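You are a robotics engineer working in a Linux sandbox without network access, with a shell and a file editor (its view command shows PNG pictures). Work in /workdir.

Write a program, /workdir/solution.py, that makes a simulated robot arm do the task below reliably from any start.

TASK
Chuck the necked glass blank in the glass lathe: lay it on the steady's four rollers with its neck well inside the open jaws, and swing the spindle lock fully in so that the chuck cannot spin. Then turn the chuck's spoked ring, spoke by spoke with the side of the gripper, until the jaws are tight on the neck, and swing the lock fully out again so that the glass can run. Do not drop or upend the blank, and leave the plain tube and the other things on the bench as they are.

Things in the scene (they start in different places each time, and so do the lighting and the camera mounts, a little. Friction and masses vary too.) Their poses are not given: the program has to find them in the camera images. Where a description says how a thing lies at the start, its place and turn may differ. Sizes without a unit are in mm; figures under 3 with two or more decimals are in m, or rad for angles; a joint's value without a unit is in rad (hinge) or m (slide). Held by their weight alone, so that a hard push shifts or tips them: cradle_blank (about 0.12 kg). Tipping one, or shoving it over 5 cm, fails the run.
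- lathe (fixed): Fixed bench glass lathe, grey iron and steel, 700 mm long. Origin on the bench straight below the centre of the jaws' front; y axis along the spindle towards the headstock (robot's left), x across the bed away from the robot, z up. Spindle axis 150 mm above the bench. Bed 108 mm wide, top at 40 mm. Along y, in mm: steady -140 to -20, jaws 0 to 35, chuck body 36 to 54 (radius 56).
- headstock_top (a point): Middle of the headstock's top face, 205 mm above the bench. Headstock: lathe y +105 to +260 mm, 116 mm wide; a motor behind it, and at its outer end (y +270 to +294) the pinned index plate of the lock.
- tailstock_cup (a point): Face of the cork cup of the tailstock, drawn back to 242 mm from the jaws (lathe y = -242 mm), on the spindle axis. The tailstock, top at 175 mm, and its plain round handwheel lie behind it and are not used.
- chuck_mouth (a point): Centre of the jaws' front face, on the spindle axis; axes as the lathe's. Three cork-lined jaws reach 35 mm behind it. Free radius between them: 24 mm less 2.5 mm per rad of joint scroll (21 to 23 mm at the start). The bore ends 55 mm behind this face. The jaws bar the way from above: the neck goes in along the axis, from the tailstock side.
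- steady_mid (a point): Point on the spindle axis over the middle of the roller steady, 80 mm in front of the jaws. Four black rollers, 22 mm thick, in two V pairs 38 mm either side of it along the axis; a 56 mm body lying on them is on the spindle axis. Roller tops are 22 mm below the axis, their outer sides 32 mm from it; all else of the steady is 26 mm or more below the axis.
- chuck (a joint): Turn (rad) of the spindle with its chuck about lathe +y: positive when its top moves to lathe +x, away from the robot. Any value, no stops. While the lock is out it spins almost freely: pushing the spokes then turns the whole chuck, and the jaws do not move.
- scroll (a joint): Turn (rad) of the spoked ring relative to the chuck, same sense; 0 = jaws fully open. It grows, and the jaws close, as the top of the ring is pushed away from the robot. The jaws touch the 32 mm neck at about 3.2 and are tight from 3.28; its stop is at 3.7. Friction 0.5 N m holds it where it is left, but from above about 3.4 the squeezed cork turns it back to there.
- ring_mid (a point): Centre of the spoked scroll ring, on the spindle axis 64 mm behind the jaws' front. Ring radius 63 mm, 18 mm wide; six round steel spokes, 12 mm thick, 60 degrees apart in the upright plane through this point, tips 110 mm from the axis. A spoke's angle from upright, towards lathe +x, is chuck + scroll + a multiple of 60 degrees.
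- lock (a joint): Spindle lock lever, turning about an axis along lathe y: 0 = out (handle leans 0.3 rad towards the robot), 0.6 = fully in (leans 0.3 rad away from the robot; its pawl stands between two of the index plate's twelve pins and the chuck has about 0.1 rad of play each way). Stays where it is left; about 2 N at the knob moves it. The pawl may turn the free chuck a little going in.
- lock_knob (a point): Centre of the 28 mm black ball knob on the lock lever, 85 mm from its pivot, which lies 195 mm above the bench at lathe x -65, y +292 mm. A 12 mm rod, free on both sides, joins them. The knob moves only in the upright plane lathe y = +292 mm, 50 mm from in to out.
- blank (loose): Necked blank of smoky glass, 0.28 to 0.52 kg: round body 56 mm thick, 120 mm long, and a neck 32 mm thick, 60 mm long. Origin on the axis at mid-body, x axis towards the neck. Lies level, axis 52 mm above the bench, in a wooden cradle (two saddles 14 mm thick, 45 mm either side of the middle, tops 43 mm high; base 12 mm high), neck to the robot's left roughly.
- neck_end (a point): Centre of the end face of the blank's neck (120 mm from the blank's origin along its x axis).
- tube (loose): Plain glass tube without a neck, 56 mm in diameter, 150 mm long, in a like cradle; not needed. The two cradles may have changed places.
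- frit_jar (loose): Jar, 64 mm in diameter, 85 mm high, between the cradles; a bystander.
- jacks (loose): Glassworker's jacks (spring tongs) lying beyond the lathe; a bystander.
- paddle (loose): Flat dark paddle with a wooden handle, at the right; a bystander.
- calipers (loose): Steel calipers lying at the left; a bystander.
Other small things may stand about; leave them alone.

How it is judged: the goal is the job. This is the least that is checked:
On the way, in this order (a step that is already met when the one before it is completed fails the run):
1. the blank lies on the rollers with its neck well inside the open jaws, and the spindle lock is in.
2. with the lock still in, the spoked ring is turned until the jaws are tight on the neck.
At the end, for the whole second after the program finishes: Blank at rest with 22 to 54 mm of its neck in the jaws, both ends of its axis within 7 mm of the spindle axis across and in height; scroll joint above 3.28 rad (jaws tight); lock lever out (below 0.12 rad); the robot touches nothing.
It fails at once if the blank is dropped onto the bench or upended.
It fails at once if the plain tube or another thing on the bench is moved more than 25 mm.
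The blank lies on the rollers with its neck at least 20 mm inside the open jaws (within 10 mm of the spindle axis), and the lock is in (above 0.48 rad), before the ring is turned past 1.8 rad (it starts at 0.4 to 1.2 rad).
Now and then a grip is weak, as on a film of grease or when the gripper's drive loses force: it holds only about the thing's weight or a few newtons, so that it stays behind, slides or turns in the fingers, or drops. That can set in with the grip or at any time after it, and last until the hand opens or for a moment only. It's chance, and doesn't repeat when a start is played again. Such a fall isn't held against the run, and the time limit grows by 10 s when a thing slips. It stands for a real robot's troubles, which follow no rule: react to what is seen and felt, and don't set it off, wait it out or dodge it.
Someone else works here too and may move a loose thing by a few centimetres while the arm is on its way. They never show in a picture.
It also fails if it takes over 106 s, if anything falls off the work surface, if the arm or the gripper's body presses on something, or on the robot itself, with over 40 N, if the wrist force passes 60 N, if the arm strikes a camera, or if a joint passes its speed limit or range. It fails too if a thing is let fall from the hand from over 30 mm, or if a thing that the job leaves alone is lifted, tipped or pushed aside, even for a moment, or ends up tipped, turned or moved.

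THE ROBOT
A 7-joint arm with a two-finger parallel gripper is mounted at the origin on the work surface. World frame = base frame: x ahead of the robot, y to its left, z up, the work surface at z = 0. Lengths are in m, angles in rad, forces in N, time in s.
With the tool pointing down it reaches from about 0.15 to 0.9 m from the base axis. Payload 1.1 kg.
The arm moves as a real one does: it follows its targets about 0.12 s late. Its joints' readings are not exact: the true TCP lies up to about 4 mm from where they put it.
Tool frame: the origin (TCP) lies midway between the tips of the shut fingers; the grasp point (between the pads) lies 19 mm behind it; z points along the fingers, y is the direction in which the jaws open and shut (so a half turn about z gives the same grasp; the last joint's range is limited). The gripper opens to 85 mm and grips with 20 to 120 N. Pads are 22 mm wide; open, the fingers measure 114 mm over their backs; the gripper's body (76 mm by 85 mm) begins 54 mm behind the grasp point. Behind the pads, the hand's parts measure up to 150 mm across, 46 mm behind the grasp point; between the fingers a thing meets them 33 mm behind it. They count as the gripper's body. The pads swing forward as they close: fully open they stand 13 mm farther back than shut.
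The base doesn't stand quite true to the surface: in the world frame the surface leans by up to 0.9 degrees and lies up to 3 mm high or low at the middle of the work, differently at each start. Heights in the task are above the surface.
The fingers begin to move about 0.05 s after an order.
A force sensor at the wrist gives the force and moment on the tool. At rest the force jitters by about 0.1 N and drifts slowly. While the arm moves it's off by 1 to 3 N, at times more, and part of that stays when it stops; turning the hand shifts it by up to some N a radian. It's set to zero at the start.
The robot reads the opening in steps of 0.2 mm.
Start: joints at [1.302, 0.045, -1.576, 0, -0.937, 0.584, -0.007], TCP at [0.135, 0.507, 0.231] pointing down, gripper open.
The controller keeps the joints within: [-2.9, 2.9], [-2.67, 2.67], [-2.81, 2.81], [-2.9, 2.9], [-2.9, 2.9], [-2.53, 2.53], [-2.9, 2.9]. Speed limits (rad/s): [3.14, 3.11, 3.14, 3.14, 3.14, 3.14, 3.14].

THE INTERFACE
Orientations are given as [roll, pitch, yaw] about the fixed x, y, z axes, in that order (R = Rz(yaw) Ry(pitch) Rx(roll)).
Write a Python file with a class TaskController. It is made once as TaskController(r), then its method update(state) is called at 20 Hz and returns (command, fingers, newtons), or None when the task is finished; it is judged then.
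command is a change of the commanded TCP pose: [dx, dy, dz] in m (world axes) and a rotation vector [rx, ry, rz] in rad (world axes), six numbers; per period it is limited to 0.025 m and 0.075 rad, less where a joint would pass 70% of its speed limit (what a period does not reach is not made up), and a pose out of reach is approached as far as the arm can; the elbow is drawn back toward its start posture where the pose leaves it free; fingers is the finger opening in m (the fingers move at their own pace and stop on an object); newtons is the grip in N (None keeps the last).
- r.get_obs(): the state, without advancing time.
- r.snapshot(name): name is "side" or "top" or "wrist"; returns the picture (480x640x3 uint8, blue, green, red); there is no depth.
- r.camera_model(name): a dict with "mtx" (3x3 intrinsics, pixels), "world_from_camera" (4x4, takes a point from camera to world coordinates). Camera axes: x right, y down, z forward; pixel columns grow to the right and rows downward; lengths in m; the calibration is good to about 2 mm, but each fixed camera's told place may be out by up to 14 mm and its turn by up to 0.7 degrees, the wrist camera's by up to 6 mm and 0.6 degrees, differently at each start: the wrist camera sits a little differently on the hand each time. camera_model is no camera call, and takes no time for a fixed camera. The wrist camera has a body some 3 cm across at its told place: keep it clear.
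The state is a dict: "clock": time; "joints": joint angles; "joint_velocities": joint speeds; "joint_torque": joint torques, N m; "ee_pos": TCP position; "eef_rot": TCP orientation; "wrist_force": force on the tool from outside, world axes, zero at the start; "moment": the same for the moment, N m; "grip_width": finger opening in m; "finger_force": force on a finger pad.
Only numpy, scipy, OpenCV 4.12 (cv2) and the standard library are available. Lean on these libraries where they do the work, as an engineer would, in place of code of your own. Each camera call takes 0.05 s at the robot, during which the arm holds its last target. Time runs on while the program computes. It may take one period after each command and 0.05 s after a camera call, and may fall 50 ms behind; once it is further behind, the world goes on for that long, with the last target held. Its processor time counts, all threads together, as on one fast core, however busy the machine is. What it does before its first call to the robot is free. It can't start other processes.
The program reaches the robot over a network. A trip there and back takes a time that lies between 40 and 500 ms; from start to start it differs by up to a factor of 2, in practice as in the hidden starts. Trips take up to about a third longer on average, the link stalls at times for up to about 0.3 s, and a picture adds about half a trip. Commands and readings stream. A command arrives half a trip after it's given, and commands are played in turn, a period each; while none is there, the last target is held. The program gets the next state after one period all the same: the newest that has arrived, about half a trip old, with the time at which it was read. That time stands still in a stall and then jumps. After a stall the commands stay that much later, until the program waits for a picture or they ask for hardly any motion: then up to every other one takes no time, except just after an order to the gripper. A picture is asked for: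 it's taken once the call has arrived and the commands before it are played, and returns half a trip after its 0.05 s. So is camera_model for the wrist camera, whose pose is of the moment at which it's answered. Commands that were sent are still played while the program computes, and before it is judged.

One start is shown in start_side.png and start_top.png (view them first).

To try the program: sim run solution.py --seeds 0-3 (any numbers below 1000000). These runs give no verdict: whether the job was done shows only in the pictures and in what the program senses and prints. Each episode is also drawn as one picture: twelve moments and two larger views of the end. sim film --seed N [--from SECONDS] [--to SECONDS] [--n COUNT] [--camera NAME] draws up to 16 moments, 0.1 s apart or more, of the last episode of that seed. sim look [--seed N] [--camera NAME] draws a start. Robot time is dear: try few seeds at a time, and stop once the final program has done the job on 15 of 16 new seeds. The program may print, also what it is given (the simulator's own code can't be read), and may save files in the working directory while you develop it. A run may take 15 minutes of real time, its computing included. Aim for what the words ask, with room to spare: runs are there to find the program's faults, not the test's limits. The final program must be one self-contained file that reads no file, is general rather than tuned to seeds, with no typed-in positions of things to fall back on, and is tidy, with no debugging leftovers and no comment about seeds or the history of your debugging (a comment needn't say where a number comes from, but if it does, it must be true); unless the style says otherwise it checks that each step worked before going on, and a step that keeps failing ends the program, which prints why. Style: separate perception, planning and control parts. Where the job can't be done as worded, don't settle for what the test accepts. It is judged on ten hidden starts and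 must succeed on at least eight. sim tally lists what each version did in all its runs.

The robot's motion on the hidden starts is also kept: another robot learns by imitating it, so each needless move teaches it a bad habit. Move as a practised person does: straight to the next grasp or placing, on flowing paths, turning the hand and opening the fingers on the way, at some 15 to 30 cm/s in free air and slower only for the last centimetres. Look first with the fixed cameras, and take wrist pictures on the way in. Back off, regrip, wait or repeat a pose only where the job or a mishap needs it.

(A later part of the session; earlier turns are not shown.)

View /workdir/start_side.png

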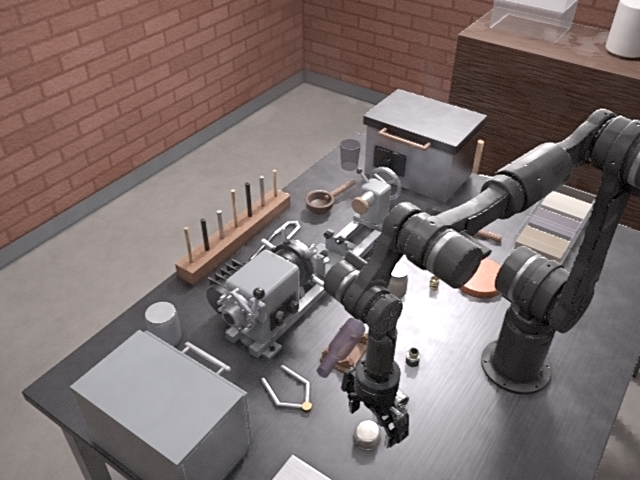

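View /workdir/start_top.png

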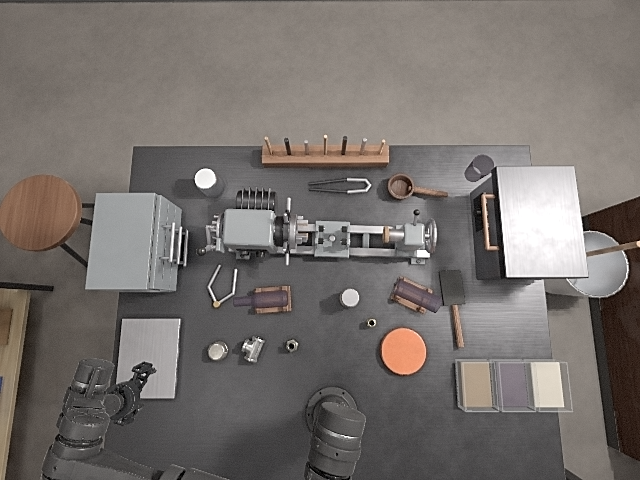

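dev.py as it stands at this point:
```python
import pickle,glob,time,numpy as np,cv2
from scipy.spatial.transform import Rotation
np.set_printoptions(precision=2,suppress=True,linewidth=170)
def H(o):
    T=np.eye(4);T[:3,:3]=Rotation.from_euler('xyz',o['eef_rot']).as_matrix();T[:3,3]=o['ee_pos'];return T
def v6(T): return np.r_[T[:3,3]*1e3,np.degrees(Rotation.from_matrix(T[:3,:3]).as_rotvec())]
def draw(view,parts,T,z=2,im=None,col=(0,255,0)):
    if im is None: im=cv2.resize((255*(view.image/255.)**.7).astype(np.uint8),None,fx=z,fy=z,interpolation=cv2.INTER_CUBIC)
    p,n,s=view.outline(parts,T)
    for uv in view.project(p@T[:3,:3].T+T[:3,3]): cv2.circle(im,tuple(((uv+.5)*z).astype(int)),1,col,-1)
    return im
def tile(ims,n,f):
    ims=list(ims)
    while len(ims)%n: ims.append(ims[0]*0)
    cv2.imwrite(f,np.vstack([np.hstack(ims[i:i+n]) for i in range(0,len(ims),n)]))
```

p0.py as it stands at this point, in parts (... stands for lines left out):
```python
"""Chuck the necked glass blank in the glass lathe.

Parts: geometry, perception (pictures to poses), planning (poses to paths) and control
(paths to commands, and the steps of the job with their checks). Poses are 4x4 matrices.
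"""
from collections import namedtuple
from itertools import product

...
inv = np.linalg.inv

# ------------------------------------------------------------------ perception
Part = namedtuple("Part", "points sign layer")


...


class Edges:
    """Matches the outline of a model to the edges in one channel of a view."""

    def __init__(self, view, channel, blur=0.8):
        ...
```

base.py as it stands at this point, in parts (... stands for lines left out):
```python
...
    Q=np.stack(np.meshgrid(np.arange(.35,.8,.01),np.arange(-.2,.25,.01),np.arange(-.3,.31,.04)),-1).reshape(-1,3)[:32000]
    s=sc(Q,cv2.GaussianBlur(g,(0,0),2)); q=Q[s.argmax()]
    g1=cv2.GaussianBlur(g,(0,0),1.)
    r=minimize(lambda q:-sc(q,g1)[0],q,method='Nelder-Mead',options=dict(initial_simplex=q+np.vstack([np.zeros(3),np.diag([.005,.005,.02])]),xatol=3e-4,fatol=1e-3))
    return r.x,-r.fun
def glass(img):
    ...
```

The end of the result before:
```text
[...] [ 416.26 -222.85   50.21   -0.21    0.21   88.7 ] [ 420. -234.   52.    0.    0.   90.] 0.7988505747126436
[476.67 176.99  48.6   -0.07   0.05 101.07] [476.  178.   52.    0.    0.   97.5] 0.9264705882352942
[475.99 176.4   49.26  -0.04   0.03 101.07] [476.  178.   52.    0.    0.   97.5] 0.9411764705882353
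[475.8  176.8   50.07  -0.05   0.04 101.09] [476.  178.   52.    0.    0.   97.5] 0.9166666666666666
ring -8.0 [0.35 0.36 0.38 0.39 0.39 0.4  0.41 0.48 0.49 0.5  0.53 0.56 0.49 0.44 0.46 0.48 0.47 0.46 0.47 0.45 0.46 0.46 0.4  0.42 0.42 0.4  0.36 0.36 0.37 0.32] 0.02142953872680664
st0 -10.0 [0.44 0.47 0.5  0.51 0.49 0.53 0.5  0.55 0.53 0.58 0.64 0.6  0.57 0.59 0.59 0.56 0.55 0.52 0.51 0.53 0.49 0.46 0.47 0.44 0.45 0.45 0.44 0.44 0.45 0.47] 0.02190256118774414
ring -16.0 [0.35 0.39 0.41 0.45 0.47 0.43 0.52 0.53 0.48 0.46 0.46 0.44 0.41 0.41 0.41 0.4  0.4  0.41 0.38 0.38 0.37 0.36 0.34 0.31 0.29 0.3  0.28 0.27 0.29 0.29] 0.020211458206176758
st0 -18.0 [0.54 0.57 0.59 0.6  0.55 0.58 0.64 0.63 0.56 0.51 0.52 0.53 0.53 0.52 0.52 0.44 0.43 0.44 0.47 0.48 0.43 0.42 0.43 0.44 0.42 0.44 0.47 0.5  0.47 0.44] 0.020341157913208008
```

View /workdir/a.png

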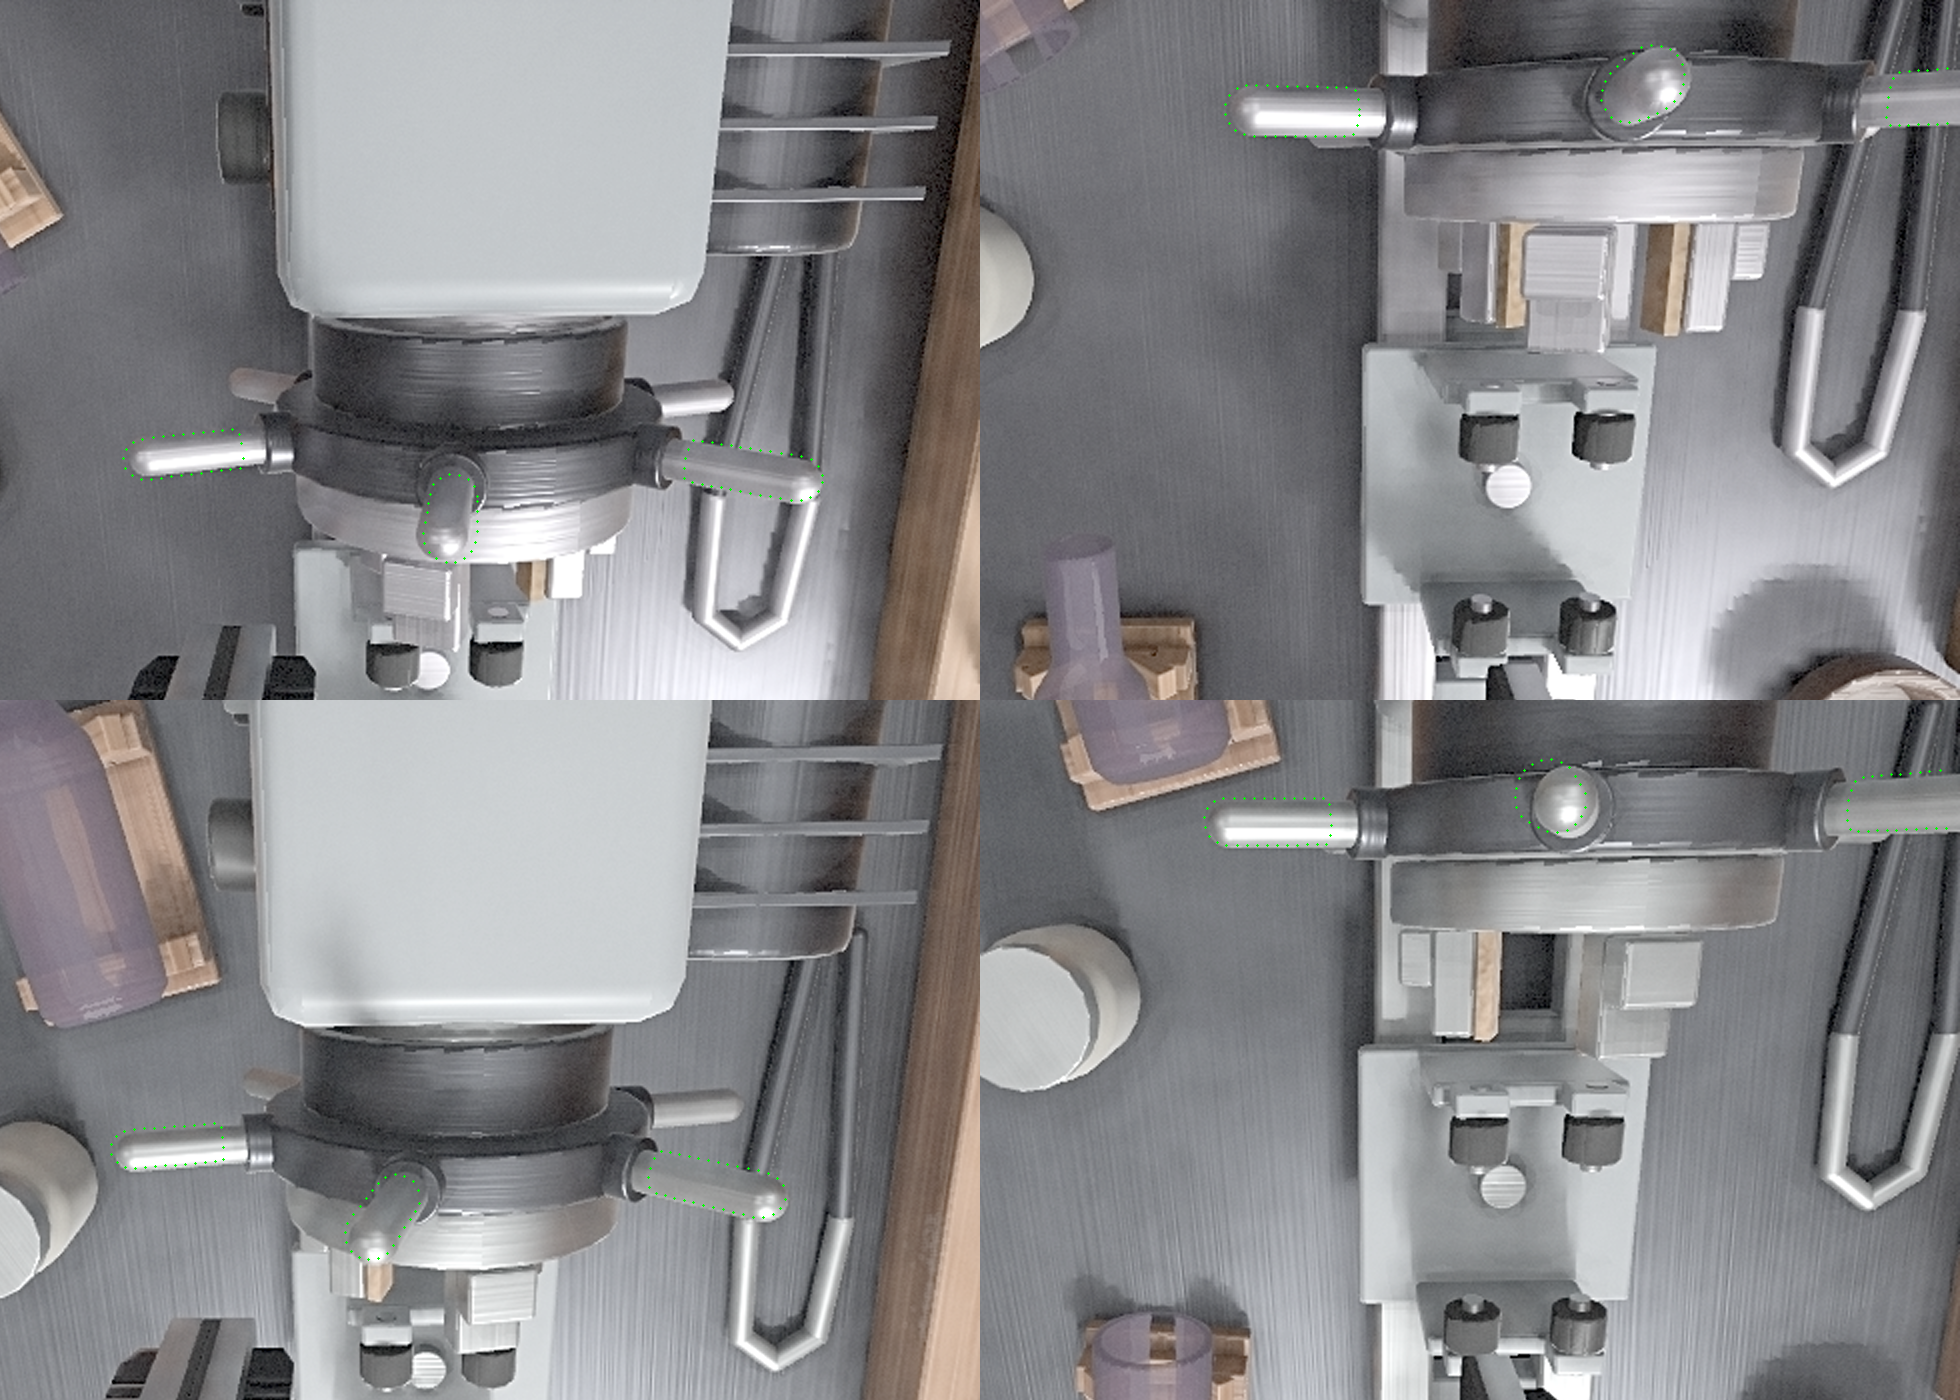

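```bash
cd /workdir; cat > solution.py <<'E'
"""Chuck the necked glass blank in the glass lathe.

Geometry holds the sizes of the things, perception turns pictures into poses, planning turns
poses into paths, and control plays the paths and checks each step of the job.
Poses are 4x4 matrices. The lathe's frame has its origin at the centre of the jaws' front.
"""
from collections import deque, namedtuple
from itertools import product

import cv2
import numpy as np
from numpy.linalg import inv, norm
from scipy.interpolate import interp1d
from scipy.ndimage import uniform_filter1d
from scipy.optimize import least_squares, minimize
from scipy.spatial.transform import Rotation

# ====================================================================== geometry

MM = 1e-3
PERIOD = 0.05


def mm(*values):
    return np.array(values, float) * MM


def pose(position=(0, 0, 0), rotvec=(0, 0, 0)):
    T = np.eye(4)
    T[:3, :3] = cv2.Rodrigues(np.array(rotvec, float))[0]
    T[:3, 3] = position
    return T


def rotvec_of(T):
    return Rotation.from_matrix(T[:3, :3]).as_rotvec()


def apply(T, points):
    return np.asarray(points) @ T[:3, :3].T + T[:3, 3]


def box(xs, ys, zs):
    """The grid of points with these coordinates, given in mm."""
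    return np.array(list(product(xs, ys, zs)), float) * MM


def turned(profile, sides=36):
    """Points of a body turned about x, from (x, radius) pairs in mm."""
    a = np.linspace(0, 2 * np.pi, sides, endpoint=False)
    return np.vstack([np.c_[np.full(sides, x), r * np.cos(a), r * np.sin(a)] for x, r in profile]) * MM


ALONG_SPINDLE = pose(rotvec=(0, 0, np.pi / 2))   # turns x on to the lathe's y
POINT_DOWN = pose(rotvec=(np.pi, 0, 0))
SPINDLE_HEIGHT = 150 * MM
CRADLE_HEIGHT = 52 * MM
BODY_RADIUS = 28 * MM
NECK_END = 120 * MM
STEADY_MID = mm(0, -80, 0)
RING_MID = mm(0, 64, 0)
SPOKE_PITCH = np.pi / 3
LOCK_PIVOT = mm(-65, 292, 45)
LOCK_OUT, LOCK_IN = 0.0, 0.6
KNOB_RADIUS = 14 * MM
OPEN = 85 * MM


def knob_place(lock):
    """The knob's centre in the lathe's frame."""
    return LOCK_PIVOT + 85 * MM * np.array([np.sin(lock - 0.3), 0, np.cos(lock - 0.3)])


class JobError(Exception):
    """A step has failed for good."""


# ==================================================================== perception

# A convex piece of a model. sign: +1 brighter than its surroundings, -1 darker, 0 either,
# None if it only hides others. A lower layer hides a higher one.
Part = namedtuple("Part", "points sign layer")

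PAD_SIDES = [box([11], [s * 44.45, s * 49.85], [-16.2, -50.6]) for s in (-1, 1)]
PAD_FACES = [np.vstack([box([11, -10.3], [s * 42.95], [-16.2, -50.6]), box([9, -8.3], [s * 42.95], [-13.1])])
             for s in (-1, 1)]
KNOB = [Part(turned([(14 * np.cos(a), 14 * np.sin(a)) for a in np.linspace(0, np.pi, 19)]), 0, 1)]
BLANK = [Part(turned([(-60, 23), (-55, 27.8), (40, 27.8), (52, 22.5), (62, 15.9)]), 1, 1),
         Part(turned([(62, 15.9), (120, 15.9)]), 1, 2),
         Part(turned([(62, 15.5), (119, 15.5)]), None, 0)]
ROLLER = apply(ALONG_SPINDLE, turned([(-7.4, 10.8), (7.4, 10.8)]))
STEADY = ([Part(ROLLER + mm(x, y, -33), -1, 1) for x in (-20.6, 20.6) for y in (-38, 38)]
          + [Part(box([-36, 36], [s * 46, s * 60], [-28, -101]), None, 2) for s in (-1, 1)]
          + [Part(box([-62, 62], [-58.5, 58.5], [-101.5]), 1, 3)]
          + [Part(box([s * 27.5, s * 51], [-150, 0], [-110]), 1, 4) for s in (-1, 1)])
SPOKE = turned([(72, 6), (104, 6), (106.3, 5.5), (108.2, 4.2), (109.5, 2.3), (110, 0)], 16)
RING = apply(ALONG_SPINDLE, turned([(-28, 56), (-9, 63), (9, 63), (41, 52)]))
SPOKES = [Part(apply(pose(rotvec=(0, k * SPOKE_PITCH - np.pi / 2, 0)), SPOKE), 0, 1 if abs(k) < 2 else 3)
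          for k in range(-2, 3)] + [Part(RING, None, 2)]

# Spots of the lathe that look light from above, and spots on and beside it that look dark.
LIGHT_SPOTS = np.vstack([box([-45, 0, 45], [118, 180, 248], [55]), box([-40, 40], [-160, -190, -220], [-110]),
                         box([-45, 0, 45], [-80], [-100]), box([0], [-300], [25])])
DARK_SPOTS = np.vstack([box([0], [-160, -220], [-120]), box([-75], [-280, -220, -160, -100, -40, 20], [-150]),
                        box([95], [-280, -220], [-150]), box([-21, 21] * 2, [-42, -118], [-28]),
                        box([-15, 15], [92], [45]), box([75], [130, 180, 230], [0])])


def sample(image, uv):
    flat = uv.reshape(-1, uv.shape[-2], 2).astype(np.float32)
    values = cv2.remap(image, flat, None, cv2.INTER_LINEAR, borderMode=cv2.BORDER_REPLICATE)
    return values.reshape(uv.shape[:-1])


class View:
    """A picture, the camera that took it, and the pixels that are to be ignored."""

    def __init__(self, image, mtx, camera):
        self.image, self.mtx, self.camera = image, mtx, camera
        self.hidden = np.zeros(image.shape[:2], np.uint8)

    def grey(self):
        return cv2.cvtColor(self.image, cv2.COLOR_BGR2GRAY).astype(np.float32)

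    def tint(self):
        """How purple each pixel is: about 70 on the glass, about 0 on grey things and wood."""
        logs = cv2.log(cv2.GaussianBlur(self.image.astype(np.float32), (0, 0), 1.0) + 12)
        tint = logs @ np.float32([500, -850, 350])
        return tint - np.median(tint[::8, ::8])

    def project(self, points):
        local = (points - self.camera[:3, 3]) @ self.camera[:3, :3]
        return local[..., :2] / np.maximum(local[..., 2:], 0.01) * np.diag(self.mtx)[:2] + self.mtx[:2, 2]

    def hull(self, points):
        uv = self.project(points).astype(np.float32)
        corners = cv2.convexHull(uv, returnPoints=False)[:, 0]
        return corners, uv[corners]

    def hide(self, points):
        cv2.fillConvexPoly(self.hidden, self.hull(points)[1].round().astype(np.int32), 1)

    def hide_fingers(self, tool, opening):
        half = opening / 2 / MM
        for s in (-1, 1):
            self.hide(apply(tool, box([-13, 13], [s * (half - 2), s * (half + 16)], [3 - half / 4, -55])))
            self.hide(apply(tool, box([-20, 20], [s * (half - 2), s * 76], [-50, -75])))

    def outline(self, parts, T, spacing=5.0):
        """The visible outline of a model at pose T: model points, outward image normals, signs."""
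        height, width = self.hidden.shape
        cover = np.full((height, width), 255, np.uint8)
        rows = []
        for part in sorted(parts, key=lambda p: -p.layer):
            corners, uv = self.hull(apply(T, part.points))
            cv2.fillConvexPoly(cover, uv.round().astype(np.int32), part.layer)
            if part.sign is None:
                continue
            sides = np.roll(uv, -1, 0) - uv
            lengths = norm(sides, axis=1)
            ends = np.cumsum(lengths)
            along = np.arange(spacing / 2, ends[-1], spacing)
            i = np.searchsorted(ends, along)
            share = ((ends[i] - along) / lengths[i])[:, None]
            points = part.points[corners[i]] * share + part.points[np.roll(corners, -1)[i]] * (1 - share)
            normals = sides[i, ::-1] * [1, -1] / lengths[i, None]
            rows.append(np.c_[points, normals, np.tile([part.sign, part.layer], (len(i), 1))])
        rows = np.vstack(rows)
        u, v = (self.project(apply(T, rows[:, :3])) + 3 * rows[:, 3:5]).round().astype(int).T
        inside = (u > 5) & (u < width - 6) & (v > 5) & (v < height - 6)
        rows, u, v = rows[inside], u[inside], v[inside]
        rows = rows[(cover[v, u] >= rows[:, 6]) & (self.hidden[v, u] == 0)]
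        return rows[:, :3], rows[:, 3:5], rows[:, 5]


# support: the share of the model's visible outline that lies on an edge of the picture.
Fit = namedtuple("Fit", "pose support")


def best_of(fits):
    return max(fits, key=lambda fit: fit.support)


class Edges:
    """Matches the outline of a model to the edges in one channel of a view."""
    FEWEST_POINTS = 15

    def __init__(self, view, channel, coarse=2.0):
        self.view = view
        self.fine = cv2.GaussianBlur(channel, (0, 0), 0.8)
        soft = cv2.GaussianBlur(channel, (0, 0), coarse)
        gx, gy = (cv2.Sobel(soft, -1, *d, scale=1 / 8) for d in ((1, 0), (0, 1)))
        size = cv2.magnitude(gx, gy) + 2.0
        self.gx, self.gy = gx / size, gy / size

    def search(self, parts, guesses, reach, step):
        """The best matching pose among the guesses, each shifted over a level grid."""
        offsets = np.arange(-reach, reach + step / 2, step)
        shifts = np.array(list(product(offsets, offsets, [0.0])))
        scores = np.zeros((len(guesses), len(shifts)))
        for row, T in zip(scores, guesses):
            points, normals, signs = self.view.outline(parts, T, spacing=7.0)
            if len(points) >= self.FEWEST_POINTS:
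                uv = self.view.project(apply(T, points) + shifts[:, None])
                fall = -(sample(self.gx, uv) * normals[:, 0] + sample(self.gy, uv) * normals[:, 1])
                row[:] = np.where(signs == 0, np.abs(fall), fall * signs).mean(1)
        g, s = np.unravel_index(scores.argmax(), scores.shape)
        return pose(shifts[s]) @ guesses[g]

    def nearest_edges(self, uv, normals, signs, reach):
        """For each outline pixel, the edge within reach along its normal, and whether there is one."""
        steps = np.arange(-reach - 1.5, reach + 2)
        fall = -np.diff(sample(self.fine, uv[:, None] + steps[:, None] * normals[:, None]))
        fall = np.where(signs[:, None] == 0, np.abs(fall), fall * signs[:, None])
        middle, before, after = fall[:, 1:-1], fall[:, :-2], fall[:, 2:]
        offsets = np.arange(-reach, reach + 1)
        peaks = middle * (middle >= before) * (middle > after) * np.exp(-(offsets / (reach + 1)) ** 2)
        best = np.arange(len(uv)), peaks.argmax(1)
        bend = np.minimum(before[best] - 2 * middle[best] + after[best], -1e-6)
        offset = offsets[best[1]] + 0.5 * (before[best] - after[best]) / bend
        return uv + offset[:, None] * normals, peaks[best] > 1.5

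    def fit(self, parts, start, shift, turn, reaches):
        """Refine a pose. shift (mm) and turn (rad) say how far off it may be, in the model's axes."""
        sigma = np.r_[mm(*shift), turn]
        x, result = np.zeros(6), Fit(start, 0.0)
        for reach in reaches:
            points, normals, signs = self.view.outline(parts, result.pose)
            if len(points) < self.FEWEST_POINTS:
                return Fit(start, 0.0)
            uv = self.view.project(apply(result.pose, points))
            targets, found = self.nearest_edges(uv, normals, signs, reach)

            def moved(x):
                return start @ pose(x[:3] * sigma[:3], x[3:] * sigma[3:])

            def misses(x):
                return ((self.view.project(apply(moved(x), points)) - targets) * normals).sum(1)[found]

            def residuals(dx):
                miss = misses(x + dx)
                return np.r_[0.5 * miss / (1 + (3 * miss / reach) ** 2) ** 0.35, x + dx]

            x = x + least_squares(residuals, np.zeros(6), method="lm", ftol=1e-3, max_nfev=80).x
            result = Fit(moved(x), np.sum(np.abs(misses(x)) < 1.5) / len(points))
        return result


def wrist_mount(image, mtx, told):
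    """The wrist camera's pose in the tool frame, corrected by where it sees the open pads."""
    view = View(image, mtx, told)
    edges = Edges(view, view.grey())
    pads = [Part(points, 0, 1) for points in PAD_SIDES + PAD_FACES]
    with_light_sides = pads + [Part(points, 1, 1) for points in PAD_SIDES]
    starts = [edges.search(with_light_sides, [pose((0, 0, z))], 7 * MM, 0.7 * MM) for z in mm(-5, -2.5, 0, 2.5, 5)]
    fit = best_of(edges.fit(pads, start, (4, 4, 4), [0.006] * 3, (4, 2)) for start in starts)
    return inv(fit.pose) @ told if fit.support > 0.6 else told


def survey_lathe(view):
    """The lathe's rough pose in the top picture."""
    spots = np.vstack([LIGHT_SPOTS, DARK_SPOTS])
    pattern = np.r_[np.ones(len(LIGHT_SPOTS)), np.zeros(len(DARK_SPOTS))]
    pattern = (pattern - pattern.mean()) / norm(pattern - pattern.mean())

    def likeness(image, places, yaw):
        seen = sample(image, view.project(apply(pose((0, 0, SPINDLE_HEIGHT), (0, 0, yaw)), spots) + places[:, None]))
        seen = seen - seen.mean(1, keepdims=True)
        return seen @ pattern / (norm(seen, axis=1) + 30)

    soft, sharp = (cv2.GaussianBlur(view.grey(), (0, 0), blur) for blur in (2.0, 1.0))
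    places, yaws = box(range(300, 850, 10), range(-300, 300, 10), [0]), np.arange(-0.3, 0.31, 0.05)
    scores = np.array([likeness(soft, places, yaw) for yaw in yaws])
    i, j = np.unravel_index(scores.argmax(), scores.shape)
    start = np.r_[places[j, :2], yaws[i]]
    simplex = start + np.vstack([np.zeros(3), np.diag([0.005, 0.005, 0.02])])
    best = minimize(lambda q: -likeness(sharp, np.array([[q[0], q[1], 0]]), q[2])[0], start, method="Nelder-Mead",
                    options=dict(initial_simplex=simplex, xatol=3e-4, fatol=1e-3))
    if -best.fun < 0.6:
        raise JobError("the lathe is not to be seen in the top picture")
    return pose((*best.x[:2], SPINDLE_HEIGHT), (0, 0, best.x[2]))


def survey_blank(view, height):
    """The rough pose of the blank, lying level with its axis at this height; None if it is not seen."""
    cell = 5 * MM
    xs, ys = np.arange(0.0, 0.9, cell), np.arange(-0.6, 0.6, cell)
    ground = np.stack([*np.meshgrid(xs, ys, indexing="ij"), np.full((len(xs), len(ys)), height)], -1)
    tint = cv2.copyMakeBorder(view.tint()[1:-1, 1:-1], 1, 1, 1, 1, cv2.BORDER_CONSTANT, value=0)
    plan = sample(tint, view.project(ground))
    x, y = np.mgrid[-29:30, -29:30] * cell
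    best, found = 0.7, None
    for yaw in np.arange(0, 2 * np.pi, np.pi / 18):
        along, across = x * np.cos(yaw) + y * np.sin(yaw), np.abs(y * np.cos(yaw) - x * np.sin(yaw))
        shape = (np.abs(along) < 0.058) & (across < BODY_RADIUS) | (np.abs(along - 0.06) < 0.06) & (across < 0.016)
        window = ((along > -0.08) & (along < 0.135) & (across < 0.042)).astype(np.float32)
        template = (shape - shape.sum() / window.sum()) * window
        spread = cv2.filter2D(plan * plan, -1, window) - cv2.filter2D(plan, -1, window) ** 2 / window.sum()
        score = cv2.filter2D(plan, -1, template / norm(template)) / np.sqrt(np.abs(spread) + 100 * window.sum())
        i = np.unravel_index(score.argmax(), score.shape)
        if score[i] > best:
            best, found = score[i], pose(ground[i], (0, 0, yaw))
    return found


def locate_knob(view, lathe):
    """The centre of the lock's knob, the lever being out."""
    edges = Edges(view, view.grey())
    start = edges.search(KNOB, [lathe @ pose(knob_place(LOCK_OUT))], 36 * MM, 1 * MM)
    return edges.fit(KNOB, start, (20, 20, 4), [1e-3] * 3, (5, 3, 2))


def locate_steady(view, lathe):
    """The lathe's pose from the rollers, plate and rails of its steady."""
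    edges = Edges(view, view.grey())
    guesses = [lathe @ pose(STEADY_MID, (0, 0, yaw)) for yaw in (-0.03, 0, 0.03)]
    start = edges.search(STEADY, guesses, 26 * MM, 2 * MM)
    fit = edges.fit(STEADY, start, (15, 15, 6), (0.005, 0.005, 0.03), (8, 5, 3, 2))
    return Fit(fit.pose @ pose(-STEADY_MID), fit.support)


def locate_lying_blank(view, guess, level=True):
    """The pose of the blank near a guess; level says that its height and slope are about known."""
    edges = Edges(view, view.tint(), coarse=3.0)
    guesses = [guess @ pose(rotvec=(0, 0, yaw)) for yaw in np.arange(-0.3, 0.31, 0.1)]
    start = edges.search(BLANK, guesses, 64 * MM, 4 * MM)
    return edges.fit(BLANK, start, (15, 15, 6 if level else 20), (1e-3, 0.01 if level else 0.2, 0.1), (14, 8, 4, 3))


def locate_held_blank(view, expected):
    """The pose of the blank between the fingers, where it may have slid or turned."""
    edges = Edges(view, view.tint(), coarse=3.0)
    fit = edges.fit(BLANK, expected, (5, 2, 3), (1e-3, 0.02, 0.02), (14, 8, 4, 3))
    if fit.support > 0.75:
        return fit
    guesses = [expected @ pose(mm(x, 0, z), (0, pitch, 0))
               for x, z, pitch in product(range(-30, 31, 10), (-14, -7, 0), np.arange(-0.6, 0.61, 0.1))]
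    start = edges.search(BLANK, guesses, 0, 1)
    return best_of([fit, edges.fit(BLANK, start, (10, 2, 6), (1e-3, 0.1, 0.02), (14, 8, 4, 3))])


def locate_chucked_blank(view, lathe, expected):
    """The pose of the blank on the rollers, where the chuck hides the end of its neck."""
    view.hide(apply(lathe, box([-56, 56], [-3, 105], [-30, 56])))
    edges = Edges(view, view.tint(), coarse=3.0)
    start = edges.search(BLANK, [expected @ pose((x, 0, 0)) for x in np.arange(-0.06, 0.02, 0.003)], 0, 1)
    return edges.fit(BLANK, start, (10, 4, 1), (1e-3, 0.01, 0.02), (6, 4, 3))


def spoke_angle(view, lathe):
    """The angle from upright of the uppermost spoke, and the support for it."""
    edges = Edges(view, view.grey(), coarse=1.5)
    starts = [edges.search(SPOKES, [lathe @ pose(RING_MID, (0, a + da, 0)) for da in np.radians([-4, -2, 0, 2, 4])],
                           3 * MM, 1.5 * MM) for a in np.radians(np.arange(-25, 26, 10))]
    fit = best_of(edges.fit(SPOKES, start, (1.5, 2, 1.5), (0.003, 0.05, 0.005), (3, 2)) for start in starts)
    return rotvec_of(inv(lathe) @ fit.pose)[1], fit.support


# ====================================================================== planning

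# A pose to pass, the speed (m/s) on the way to it, and how far from it the corner may be cut.
Waypoint = namedtuple("Waypoint", "pose speed blend", defaults=(0.0,))

TRAVEL, NEAR, WORK, TOUCH = 0.28, 0.15, 0.07, 0.015
ACCELERATION = 0.8
TURN_RADIUS = 0.3                # metres of path that count as much as a radian of turn
GRASP_ALONG, GRASP_DEPTH = 10 * MM, 16 * MM
NECK_DEPTH = 40 * MM
FRONT_LANE = -205 * MM           # the hand passes the spokes here at any height

# The hand as balls (x, y, z, radius) in the tool frame; the last is the camera.
HAND_BALLS = MM * np.array(
    [(x, s * y, z, r) for s in (-1, 1) for x in (-7, 7) for y, z, r in ((49, -22, 9), (52, -42, 11), (62, -65, 13), (55, -90, 14))]
    + [(0, 0, z, 45) for z in (-110, -150, -190, -230)] + [(80, 21, -143, 24)])
# The lathe as boxes (low corner, high corner) in its own frame, without the spokes.
LATHE_BOXES = MM * np.array([
    ((-62, -380, -150), (62, 300, -98)), ((-58, 105, -150), (58, 300, 55)), ((-82, 120, -90), (0, 240, 5)),
    ((-88, 255, 20), (0, 302, 65)), ((-56, 0, -56), (56, 105, 56)), ((-36, -140, -150), (36, -20, -22)),
    ((-50, -390, -150), (50, -242, 50))])


def trajectory(start, waypoints):
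    """A smooth path through the waypoints, as rows of position and turn from the start, one per period."""
    corners = np.array([np.r_[T[:3, 3], TURN_RADIUS * rotvec_of(T @ inv(start))]
                        for T in [start] + [w.pose for w in waypoints]])
    points, limits = [corners[0]], [0.0]
    for k, waypoint in enumerate(waypoints, 1):
        corner, following = corners[k], corners[min(k + 1, len(waypoints))]
        before, after = points[-1] - corner, following - corner
        cut = min(waypoint.blend, 0.9 * norm(before), 0.6 * norm(after))
        enter, leave = (corner + side * cut / max(norm(side), 1e-9) for side in (before, after))
        line = np.linspace(points[-1], enter, int(norm(enter - points[-1]) / (2 * MM)) + 3)[1:]
        points += list(line)
        limits += [waypoint.speed] * len(line)
        if cut > 0.1 * MM:
            t = np.linspace(0, 1, int(cut / MM) + 3)[1:, None]
            bend = norm(enter + leave - 2 * corner) / cut
            points += list((1 - t) ** 2 * enter + 2 * t * (1 - t) * corner + t ** 2 * leave)
            limits += [min(waypoint.speed, np.sqrt(2 * ACCELERATION * cut / max(bend, 1e-6)))] * len(t)
    points, speeds = np.array(points), np.array(limits[:-1] + [0.0])
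    steps = np.maximum(norm(np.diff(points, axis=0), axis=1), 1e-9)
    gain = 2 * ACCELERATION * np.r_[0, np.cumsum(steps)]
    speeding_up = np.minimum.accumulate(speeds ** 2 - gain) + gain
    slowing_down = np.minimum.accumulate((speeds ** 2 + gain)[::-1])[::-1] - gain
    speeds = np.sqrt(np.maximum(np.minimum(speeding_up, slowing_down), 0))
    times = np.r_[0, np.cumsum(2 * steps / (speeds[1:] + speeds[:-1]))]
    ticks = np.clip(np.arange(-1, np.ceil(times[-1] / PERIOD) + 2) * PERIOD, 0, times[-1])
    path = uniform_filter1d(interp1d(times, points, axis=0)(ticks), 3, axis=0, mode="nearest")
    return path / np.repeat([1, TURN_RADIUS], 3)


def hand_at(lathe, place):
    """The tool pointing down at a place in the lathe's frame, jaws across the bed, camera to the headstock."""
    return lathe @ pose(place) @ ALONG_SPINDLE @ POINT_DOWN


def place_of(lathe, T):
    return apply(inv(lathe), T[:3, 3])


def backed_off(tool, distance):
    return tool @ pose((0, 0, -distance))


def clearance(lathe, tool):
    """The gap between the open hand and the lathe."""
    centres, radii = apply(inv(lathe) @ tool, HAND_BALLS[:, :3]), HAND_BALLS[:, 3]
    outside = np.maximum(LATHE_BOXES[:, :1] - centres, centres - LATHE_BOXES[:, 1:]).clip(0)
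    to_spokes = np.hypot((np.hypot(centres[:, 0], centres[:, 2]) - 110 * MM).clip(0),
                         (np.abs(centres[:, 1] - RING_MID[1]) - 6 * MM).clip(0))
    return (np.minimum(norm(outside, axis=2).min(0), to_spokes) - radii).min()


def plan_grasp(lathe, blank):
    """The tool's pose round the blank's centre of mass, leaning about its axis just enough to clear the lathe."""
    axis = blank[:3, 0]
    across = np.cross([0, 0, 1], axis) / norm(axis[:2])
    upright = blank.copy()
    upright[:3, 1], upright[:3, 2] = across, np.cross(axis, across)
    options = []
    for lean in np.radians([0, -8, 8, -16, 16, -24, 24, -32, 32]):
        grasp = upright @ pose((GRASP_ALONG, 0, 0), (lean, 0, 0)) @ POINT_DOWN @ pose((0, 0, GRASP_DEPTH))
        gap = min(clearance(lathe, backed_off(grasp, d)) for d in mm(0, 30, 60, 90, 120))
        options.append((min(gap, 14 * MM), grasp))
    return max(options, key=lambda option: option[0])[1]


def knob_hand(lathe, lock, direction, gap=0.0):
    """The open hand astride the knob, the pad that pushes it in this direction a gap away from it."""
    reach = direction * (OPEN / 2 - KNOB_RADIUS - gap)
    return hand_at(lathe, knob_place(lock) + [reach, 0, -25 * MM])


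def knob_view(lathe):
    return backed_off(knob_hand(lathe, LOCK_OUT, 1, 14 * MM), 65 * MM)


def path_to_knob(lathe):
    return [Waypoint(pose(-0.15 * lathe[:3, 0]) @ knob_view(lathe), TRAVEL, 0.12), Waypoint(knob_view(lathe), TRAVEL)]


def path_to_swing(lathe, start, end):
    """Down beside the knob, then along its arc to just short of the stop."""
    direction = np.sign(end - start)
    beside = knob_hand(lathe, start, direction, 9 * MM)
    return [Waypoint(backed_off(beside, 55 * MM), TRAVEL, 0.025), Waypoint(beside, NEAR, 0.008),
            Waypoint(knob_hand(lathe, (start + end) / 2, direction), WORK, 0.015),
            Waypoint(knob_hand(lathe, end, direction, 4 * MM), WORK, 0.002)]


def path_off_knob(lathe, lock, direction):
    free = knob_hand(lathe, lock, direction, 8 * MM)
    return [Waypoint(free, NEAR, 0.007), Waypoint(backed_off(free, 55 * MM), TRAVEL, 0.02)]


def blank_view(grasp):
    return backed_off(grasp, 80 * MM)


def path_to_blank(lathe, tool, grasp):
    """From above the lathe or the bench to the pose for the picture of the blank."""
    here, above = place_of(lathe, tool), backed_off(grasp, 170 * MM)
    path = [Waypoint(above, TRAVEL, 0.07), Waypoint(blank_view(grasp), TRAVEL)]
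    if here[0] > FRONT_LANE and here[1] > RING_MID[1]:
        goal = place_of(lathe, above)
        clear = [FRONT_LANE + 30 * MM, max(goal[1], here[1] - 150 * MM), here[2] - 10 * MM]
        path.insert(0, Waypoint(hand_at(lathe, clear), TRAVEL, 0.07))
    return path


def path_to_steady(lathe, grasp):
    """Lift the blank and carry it, round the spokes, to where the camera sees the steady beside it."""
    view = hand_at(lathe, mm(-100, -130, 50))
    x, y, z = place_of(lathe, grasp)
    lifted = backed_off(grasp, 45 * MM)
    high = lifted.copy()
    high[:3, 3] = apply(lathe, [min(x, FRONT_LANE) if y > -100 * MM and z < -50 * MM else x, y, max(z + 60 * MM, 10 * MM)])
    path = [Waypoint(lifted, NEAR, 0.02), Waypoint(high, TRAVEL, 0.045)]
    if y > -20 * MM:
        path.append(Waypoint(hand_at(lathe, [FRONT_LANE + 15 * MM, -80 * MM, 45 * MM]), TRAVEL, 0.06))
    return path + [Waypoint(view, TRAVEL)]


def blank_on_axis(lathe, depth, raised=0.0):
    """The blank on the spindle axis, the end of its neck this deep in the jaws."""
    return lathe @ pose((0, depth - NECK_END, raised)) @ ALONG_SPINDLE


def hand_for(blank, in_hand):
    """The tool's pose, upright across the axis, that puts the held blank at a pose."""
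    held = inv(POINT_DOWN) @ in_hand
    roll = np.arctan2(held[2, 1], held[2, 2])
    return blank @ pose(rotvec=(roll, 0, 0)) @ inv(in_hand)


def path_to_ring_view(lathe, tool):
    """Up from the rollers and over the spokes to where the camera sees them and the blank."""
    return [Waypoint(backed_off(tool, 90 * MM), TRAVEL, 0.05),
            Waypoint(hand_at(lathe, mm(-40, 0, 140)), TRAVEL, 0.04), Waypoint(hand_at(lathe, mm(-60, 64, 140)), TRAVEL)]


def spoke_contact(angle):
    """Where, from the ring's centre, the shut fingers' tip is when their back touches a spoke at this angle.

    A spoke that leans towards the fingers rests its round tip on them; one that leans away rests its shaft.
    """
    s, c = np.sin(angle), np.cos(angle)
    if angle < 0:
        return mm(104 * s - 20, 0, 104 * c - 20)
    return mm(94 * s - 6 * c - 14, 0, 94 * c + 6 * s - 10)


def touched_angle(lathe, tool):
    """The angle of the spoke that the fingers are pushing."""
    angles = np.linspace(-1.1, 1.2, 47)
    return np.interp(place_of(lathe, tool)[0], [spoke_contact(a)[0] for a in angles], angles)


def path_behind_spoke(lathe, angle):
    """Down into the gap behind a spoke."""
    behind = RING_MID + spoke_contact(angle) - mm(12, 0, 0)
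    return [Waypoint(hand_at(lathe, [behind[0] - 6 * MM, behind[1], 128 * MM]), TRAVEL, 0.025),
            Waypoint(hand_at(lathe, behind), NEAR, 0.008)]


def path_off_spoke(lathe, tool):
    """Back from the spoke and up above the tips."""
    x, y, z = place_of(lathe, tool)
    return [Waypoint(hand_at(lathe, [x - 10 * MM, y, z + 8 * MM]), NEAR, 0.008),
            Waypoint(hand_at(lathe, [min(x - 20 * MM, 10 * MM), y, 128 * MM]), TRAVEL, 0.03)]


def path_of_stroke(lathe, start, end, careful_from):
    """Push a spoke from one angle to another, slower from where the jaws may meet the neck."""
    return [Waypoint(hand_at(lathe, RING_MID + spoke_contact(a)), 0.04 if a > careful_from else 0.09, 0.004)
            for a in np.linspace(start, end, int((end - start) / 0.12) + 2)]


# ======================================================================= control

class Arm:
    """Plays paths as commands. Its moves are generators that yield one command per period."""

    def __init__(self, robot):
        self.robot = robot
        self.forces = deque(maxlen=3)
        self.sense(robot.get_obs())
        self.target = self.tool
        self.opening, self.grip = OPEN, 60.0

    def sense(self, state):
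        self.state = state
        self.tool = pose(state["ee_pos"], Rotation.from_euler("xyz", state["eef_rot"]).as_rotvec())
        self.width = state["grip_width"]
        self.forces.append(state["wrist_force"])
        self.force = np.mean(self.forces, axis=0)

    def command(self, target):
        change = np.r_[target[:3, 3] - self.target[:3, 3], rotvec_of(target @ inv(self.target))]
        self.target = target
        return change, self.opening, self.grip

    def hold(self, seconds, until=lambda: False):
        """Keep still for a time, or until a condition is met; returns whether it was."""
        for _ in range(round(seconds / PERIOD)):
            if until():
                return True
            yield self.command(self.target)
        return until()

    def move(self, waypoints, stop=lambda: False, lead=np.inf):
        """Follow a path, never more than lead ahead of the readings; returns whether stop() cut it short."""
        start = self.target
        path = trajectory(start, waypoints)
        along = interp1d(np.arange(len(path)), path, axis=0)
        index, waited = 0.0, 0.0
        while index < len(path) - 1:
            if stop() or waited > 2.0:
                return True
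            pace = np.clip(3 * (1 - norm(self.target[:3, 3] - self.tool[:3, 3]) / lead), 0, 1)
            waited = waited + PERIOD if pace < 0.1 else 0.0
            index = min(index + pace, len(path) - 1)
            row = along(index)
            target = pose(rotvec=row[3:]) @ start
            target[:3, 3] = row[:3]
            yield self.command(target)
        return False

    def settle(self, stop=lambda: False):
        """Wait until the readings have caught up with the commands; returns whether stop() came first."""
        yield from self.hold(0.6, lambda: stop() or norm(self.target[:3, 3] - self.tool[:3, 3]) < 1.5 * MM)
        return stop()

    def pushing(self, newtons):
        """A stop condition: the force has changed by this much from now."""
        rest = self.force
        return lambda: norm(self.force - rest) > newtons


class TaskController:
    """The job, step by step."""
    TRIES = 3

    def __init__(self, r):
        self.robot = r
        self.arm = Arm(r)
        self.job = self.run()

    def update(self, state):
        self.arm.sense(state)
        try:
            return next(self.job, None)
        except JobError as error:
            print(f"Stopped: {error}.")
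            return None

    def run(self):
        blank = self.survey()
        yield from self.find_lock()
        yield from self.swing_lock([], LOCK_OUT, LOCK_IN)
        view = yield from self.chuck_blank(path_off_knob(self.lock_frame, LOCK_IN, 1), blank)
        yield from self.tighten(view)
        leave = path_off_spoke(self.lathe, self.arm.target)
        yield from self.arm.move(leave)
        self.arm.opening = OPEN
        yield from self.swing_lock([], LOCK_IN, LOCK_OUT)
        yield from self.arm.move(path_off_knob(self.lock_frame, LOCK_OUT, -1))
        print("Done: the blank is chucked and the lock is out.")

    # ------------------------------------------------------------------ looking

    def top_view(self):
        model = self.robot.camera_model("top")
        return View(self.robot.snapshot("top"), model["mtx"], model["world_from_camera"])

    def wrist_view(self):
        yield from self.arm.hold(0.1)
        image = self.robot.snapshot("wrist")
        self.arm.sense(self.robot.get_obs())
        view = View(image, self.wrist_mtx, self.arm.tool @ self.mount)
        view.hide_fingers(self.arm.tool, self.arm.width)
        return view

    def survey(self):
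        """Find the lathe and the blank from above, and the wrist camera's place on the hand."""
        top = self.top_view()
        self.lathe = survey_lathe(top)
        blank = survey_blank(top, CRADLE_HEIGHT)
        if blank is None:
            raise JobError("the blank is not to be seen in the top picture")
        image, model = self.robot.snapshot("wrist"), self.robot.camera_model("wrist")
        self.arm.sense(self.robot.get_obs())
        self.wrist_mtx = model["mtx"]
        self.mount = wrist_mount(image, self.wrist_mtx, inv(self.arm.tool) @ model["world_from_camera"])
        return blank

    # ----------------------------------------------------------------- the lock

    def find_lock(self):
        """Go to the knob; where it is seen also tells by how much the top camera is out."""
        yield from self.arm.move(path_to_knob(self.lathe))
        for _ in range(self.TRIES):
            knob = locate_knob((yield from self.wrist_view()), self.lathe)
            if knob.support > 0.6:
                self.top_error = pose(knob.pose[:3, 3] - apply(self.lathe, knob_place(LOCK_OUT)))
                self.lathe = self.lock_frame = self.top_error @ self.lathe
                return
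            yield from self.arm.move([Waypoint(pose(mm(-25, 0, 0)) @ self.arm.target, NEAR)])
        raise JobError("the lock's knob is not to be seen")

    def swing_lock(self, lead_in, start, end):
        """Push the lever until its stop is felt where the stop should be."""
        arm, frame, direction = self.arm, self.lock_frame, np.sign(end - start)
        path = lead_in + path_to_swing(frame, start, end)[1 if start == LOCK_OUT else 0:]
        at_stop = knob_hand(frame, end, direction)
        rest = arm.force
        yield from arm.move(path + [Waypoint(knob_hand(frame, end, direction, -2 * MM), TOUCH)], arm.pushing(12))
        yield from arm.hold(0.5)

    # ---------------------------------------------------------------- the blank

    def chuck_blank(self, lead_in, blank):
        arm = self.arm
        blank = self.top_error @ blank
        grasp = plan_grasp(self.lathe, blank)
        yield from arm.move(lead_in + path_to_blank(self.lathe, lead_in[-1].pose, grasp))
        seen = locate_lying_blank((yield from self.wrist_view()), blank)
        if seen.support < 0.6:
            raise JobError("blank not seen")
        grasp = plan_grasp(self.lathe, seen.pose)
        if (yield from arm.move([Waypoint(backed_off(grasp, 45 * MM), NEAR, 0.015), Waypoint(grasp, 0.1)], arm.pushing(10))):
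            raise JobError("touch")
        arm.opening = 0.0
        yield from arm.hold(1.2, lambda: arm.state["finger_force"] > 20)
        in_hand = inv(grasp) @ seen.pose
        if (yield from arm.move(path_to_steady(self.lathe, grasp), lambda: arm.width < 45 * MM)):
            yield from arm.hold(1.0)
            raise JobError("slip")
        view = yield from self.wrist_view()
        held = locate_held_blank(view, arm.tool @ in_hand)
        in_hand = inv(arm.tool) @ held.pose
        for part in BLANK[:2]:
            view.hide(apply(held.pose, part.points))
        steady = locate_steady(view, self.lathe)
        if min(held.support, steady.support) < 0.5:
            raise JobError("not seen")
        self.lathe = lathe = steady.pose

        def hand(depth, raised):
            return hand_for(blank_on_axis(lathe, depth * MM, raised * MM), in_hand)

        path = [Waypoint(hand(-16, 40), TRAVEL, 0.03), Waypoint(hand(-14, 2.5), 0.1, 0.007), Waypoint(hand(40, 2.5), 0.05, 0.001)]
        if (yield from arm.move(path, arm.pushing(12))):
            raise JobError("blocked")
        yield from arm.settle()
        yield from arm.move([Waypoint(hand(40, -4), 0.006)], arm.pushing(4))
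        arm.opening = OPEN
        yield from arm.hold(1.0, lambda: arm.width > 66 * MM)
        path = path_to_ring_view(lathe, arm.target)
        yield from arm.move(path[:1])
        arm.opening = 0.0
        yield from arm.move(path[1:])
        view = yield from self.wrist_view()
        self.spoke = spoke_angle(view, lathe)
        locate_chucked_blank(view, lathe, blank_on_axis(lathe, NECK_DEPTH))
        return view

    def tighten(self, view):
        arm, lathe = self.arm, self.lathe
        angle = (self.spoke[0] + 0.8) % SPOKE_PITCH - 0.8
        turned_by, lead_in = 0.0, []
        rest = arm.force
        for _ in range(5):
            end = 0.7
            path = lead_in + path_behind_spoke(lathe, angle) + path_of_stroke(lathe, angle, end, angle + 1.9 - turned_by)
            if (yield from arm.move(path, lambda: norm(arm.force - rest) > 13)):
                yield from arm.hold(0.5)
                return
            turned_by += end - angle
            angle = end - SPOKE_PITCH
            lead_in = path_off_spoke(lathe, arm.target)
        raise JobError("not tight")
E
cat > tail.py <<'E'


# ---- development logging
import pickle as _pk, time as _tm, os as _os
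_LOG=dict(states=[],calls=[])
def _wrap(name):
    f=globals()[name]
    def g(*a,**k):
        t=_tm.process_time(); v=a[0]
        rec=dict(name=name,clock=_LOG['states'][-1][0]['clock'] if _LOG['states'] else 0)
        rec['args']=[dict(image=x.image,mtx=x.mtx,camera=x.camera,hidden=x.hidden.copy()) if isinstance(x,View) else x for x in a]; rec['kw']=k
        r=f(*a,**k); rec['out']=tuple(r) if isinstance(r,tuple) else r; rec['dt']=_tm.process_time()-t; _LOG['calls'].append(rec); return r
    globals()[name]=g
for _n in [n for n in list(globals()) if n.startswith(('locate_','survey_')) or n in('spoke_angle','wrist_mount','plan_grasp')]: _wrap(_n)
_Base=TaskController
class TaskController(_Base):
    def update(s,st):
        try: out=_Base.update(s,st)
        except Exception:
            s.save(); raise
        g=s.job;names=[]
        while g is not None and getattr(g,'gi_frame',None): names.append(g.gi_code.co_name+':%d'%g.gi_frame.f_lineno); g=g.gi_yieldfrom
        _LOG['states'].append((st,s.arm.target,s.arm.opening,names))
        if out is None or (st['clock']>103 and not _LOG.get('saved')): s.save()
        return out
    def save(s):
        _LOG['saved']=1; _LOG['lathe']=getattr(s,'lathe',None); _LOG['lock']=getattr(s,'lock_frame',None)
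        f='data/r_%d_%d.pkl'%(_tm.time()*1000%1e9,_os.getpid()); _pk.dump(_LOG,open(f,'wb')); print('LOG',f)
E
cat > run.sh <<'E'
cat solution.py tail.py > dbg.py; sim run dbg.py --seeds $1 | tee last.txt | grep -v -e drawn -e LOG -e 'printed:'
python3 - <<'P'
import re,os
for l in open('last.txt'):
    m=re.match(r'seed (\d+):',l)
    if m: s=m[1]
    m=re.search(r'LOG (\S+)',l)
    if m: os.replace(m[1],f'data/s{s}.pkl')
P
E
cat > an.py <<'E'
import sys
from solution import *
from dev import *
def load(s): return pickle.load(open(f'data/s{s}.pkl','rb'))
def mkview(a):
    v=View(a['image'],a['mtx'],a['camera']); v.hidden=a['hidden'].copy(); return v
def calls(s,pic=None):
    L=load(s); ims=[]
    for c in L['calls']:
        o=c['out']; n=c['name']
        if n=='spoke_angle': print(n,np.degrees(o[0]).round(1),round(o[1],2),round(c['dt'],2)); P,T=SPOKES,c['args'][1]@pose(RING_MID,(0,o[0],0))
        elif n.startswith('locate'):
            T=o[0]; ref=c['args'][-1] if n!='locate_lying_blank' else c['args'][1]
            if n=='locate_knob': ref=ref@pose(knob_place(0))
            print(n,round(c['clock'],1),v6(T),'delta',v6(inv(ref)@T),round(o[1],2),round(c['dt'],2))
            P={'locate_knob':KNOB,'locate_steady':STEADY}.get(n,BLANK)
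            if n=='locate_steady': T=T@pose(STEADY_MID)
        else:
            print(n,None if o is None else v6(o),round(c['dt'],2)); continue
        ims.append(draw(mkview(c['args'][0]),P,T,1))
    if pic: tile(ims,3,pic)
def trace(s,a,b,frame='lathe',step=1):
    L=load(s); F=inv(L[frame] if L[frame] is not None else L['lathe'])
    for st,T,op,n in L['states'][::step]:
        if a<=st['clock']<=b: print('%.2f'%st['clock'],(apply(F,T[:3,3])*1e3).round(1),(apply(F,st['ee_pos'])*1e3).round(1),'F',(F[:3,:3]@st['wrist_force']).round(1),'M',(F[:3,:3]@st['moment']).round(2),'%.1f %.0f'%(st['grip_width']*1e3,st['finger_force']),n[-2] if len(n)>1 else n)
def phases(s):
    L=load(s);last=None;o=[]
    for st,T,op,n in L['states']:
        k=n[-2] if len(n)>1 else ''
        if k!=last: o.append('%.1f %s'%(st['clock'],k)); last=k
    print(' | '.join(o))
E
python3 - <<'E'
from an import *
for f in sorted(glob.glob('data/g_*')):
    g=pickle.load(open(f,'rb'));m=g['top_m'];v=View(g['top'],m['mtx'],m['world_from_camera']);t=time.time()
    L=survey_lathe(v);t1=time.time();B=survey_blank(v,.052);t2=time.time();G=plan_grasp(L,B)
    P=path_to_blank(L,path_off_knob(L,.6,1)[-1].pose,G);S=path_off_knob(L,.6,1)[-1].pose;tr=trajectory(S,P)
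    def cl(S,tr):
        o=[]
        for r in tr:
            T=pose(rotvec=r[3:])@S;T[:3,3]=r[:3];o.append(clearance(L,T))
        return round(min(o)*1e3)
    tr2=trajectory(G,path_to_steady(L,G))
    print(v6(L)[[0,1,5]],v6(inv(L)@B)[[0,1,5]],'lean',np.degrees(np.arccos(-G[2,2])).round(),round(clearance(L,G)*1e3),cl(S,tr),cl(G,tr2),len(tr),len(tr2),round(t1-t,2),round(t2-t1,2))
E
```

```text
[645.83  23.61   5.35] [-193.48  195.26   84.65] lean 0.0 35 42 35 36 50 0.14 0.22
[657.52 -38.8   -6.07] [-237.33  174.68  106.07] lean 0.0 84 87 54 39 50 0.14 0.22
[604.63  -2.83   0.78] [-202.63 -219.44   99.22] lean 0.0 81 77 77 57 33 0.13 0.22
[656.83  14.81  -4.33] [-264.8    95.46   84.33] lean 0.0 88 85 74 41 44 0.14 0.22
[583.97 -54.23   0.71] [-167.12 -253.72   99.29] lean 0.0 43 43 41 60 33 0.13 0.22
[587.3    9.43  -3.8 ] [-139.06 -204.11   73.8 ] lean 0.0 17 24 17 57 31 0.14 0.21
[610.57 -21.95  -0.35] [-232.04  240.54   80.35] lean 0.0 73 67 47 36 53 0.14 0.22
[574.94  13.63   1.73] [-207.19 -237.5    78.27] lean 0.0 80 78 64 59 34 0.13 0.22
[540.71 -23.45   1.02] [-133.21  140.86   98.98] lean 32.0 5 47 5 45 52 0.14 0.22
[639.99 -40.29  -2.68] [-246.66  244.04   82.68] lean 0.0 89 82 52 36 54 0.13 0.22
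[644.27  85.43  -4.04] [-240.29  148.01  114.04] lean 0.0 90 93 58 42 49 0.14 0.22
[586.41  25.1   -0.92] [-169.28  177.2    90.92] lean 8.0 20 40 20 36 49 0.14 0.23
[632.35  37.71   2.59] [-230.14 -277.58   77.41] lean 0.0 102 83 61 62 37 0.13 0.21
[612.78   4.39  -0.76] [-150.48  203.64   90.76] lean 24.0 17 50 17 39 53 0.13 0.21
[603.63  65.64  -2.42] [-158.95  122.77   92.42] lean 16.0 18 45 18 40 46 0.12 0.19
[614.53  11.76  -1.77] [-152.45 -231.58   91.77] lean 0.0 30 30 30 58 30 0.11 0.19
[624.46  74.23   1.31] [-212.28 -339.46   98.69] lean 0.0 88 82 46 66 39 0.11 0.19
[644.49  -2.54   3.26] [-198.1  -321.72  106.74] lean 0.0 77 77 46 65 39 0.11 0.18
[649.   -18.53   0.96] [-163.35 -258.77   89.04] lean 0.0 38 38 36 60 32 0.11 0.2
[631.65 -19.03   0.09] [-201.32  219.34  109.91] lean 0.0 49 44 37 37 53 0.13 0.19
[629.77  24.39   2.4 ] [-178.94  143.22   67.6 ] lean 0.0 20 29 20 40 48 0.11 0.18
[571.87  53.54  -1.97] [-170.82 -324.6    71.97] lean 0.0 44 44 27 65 38 0.11 0.18
```

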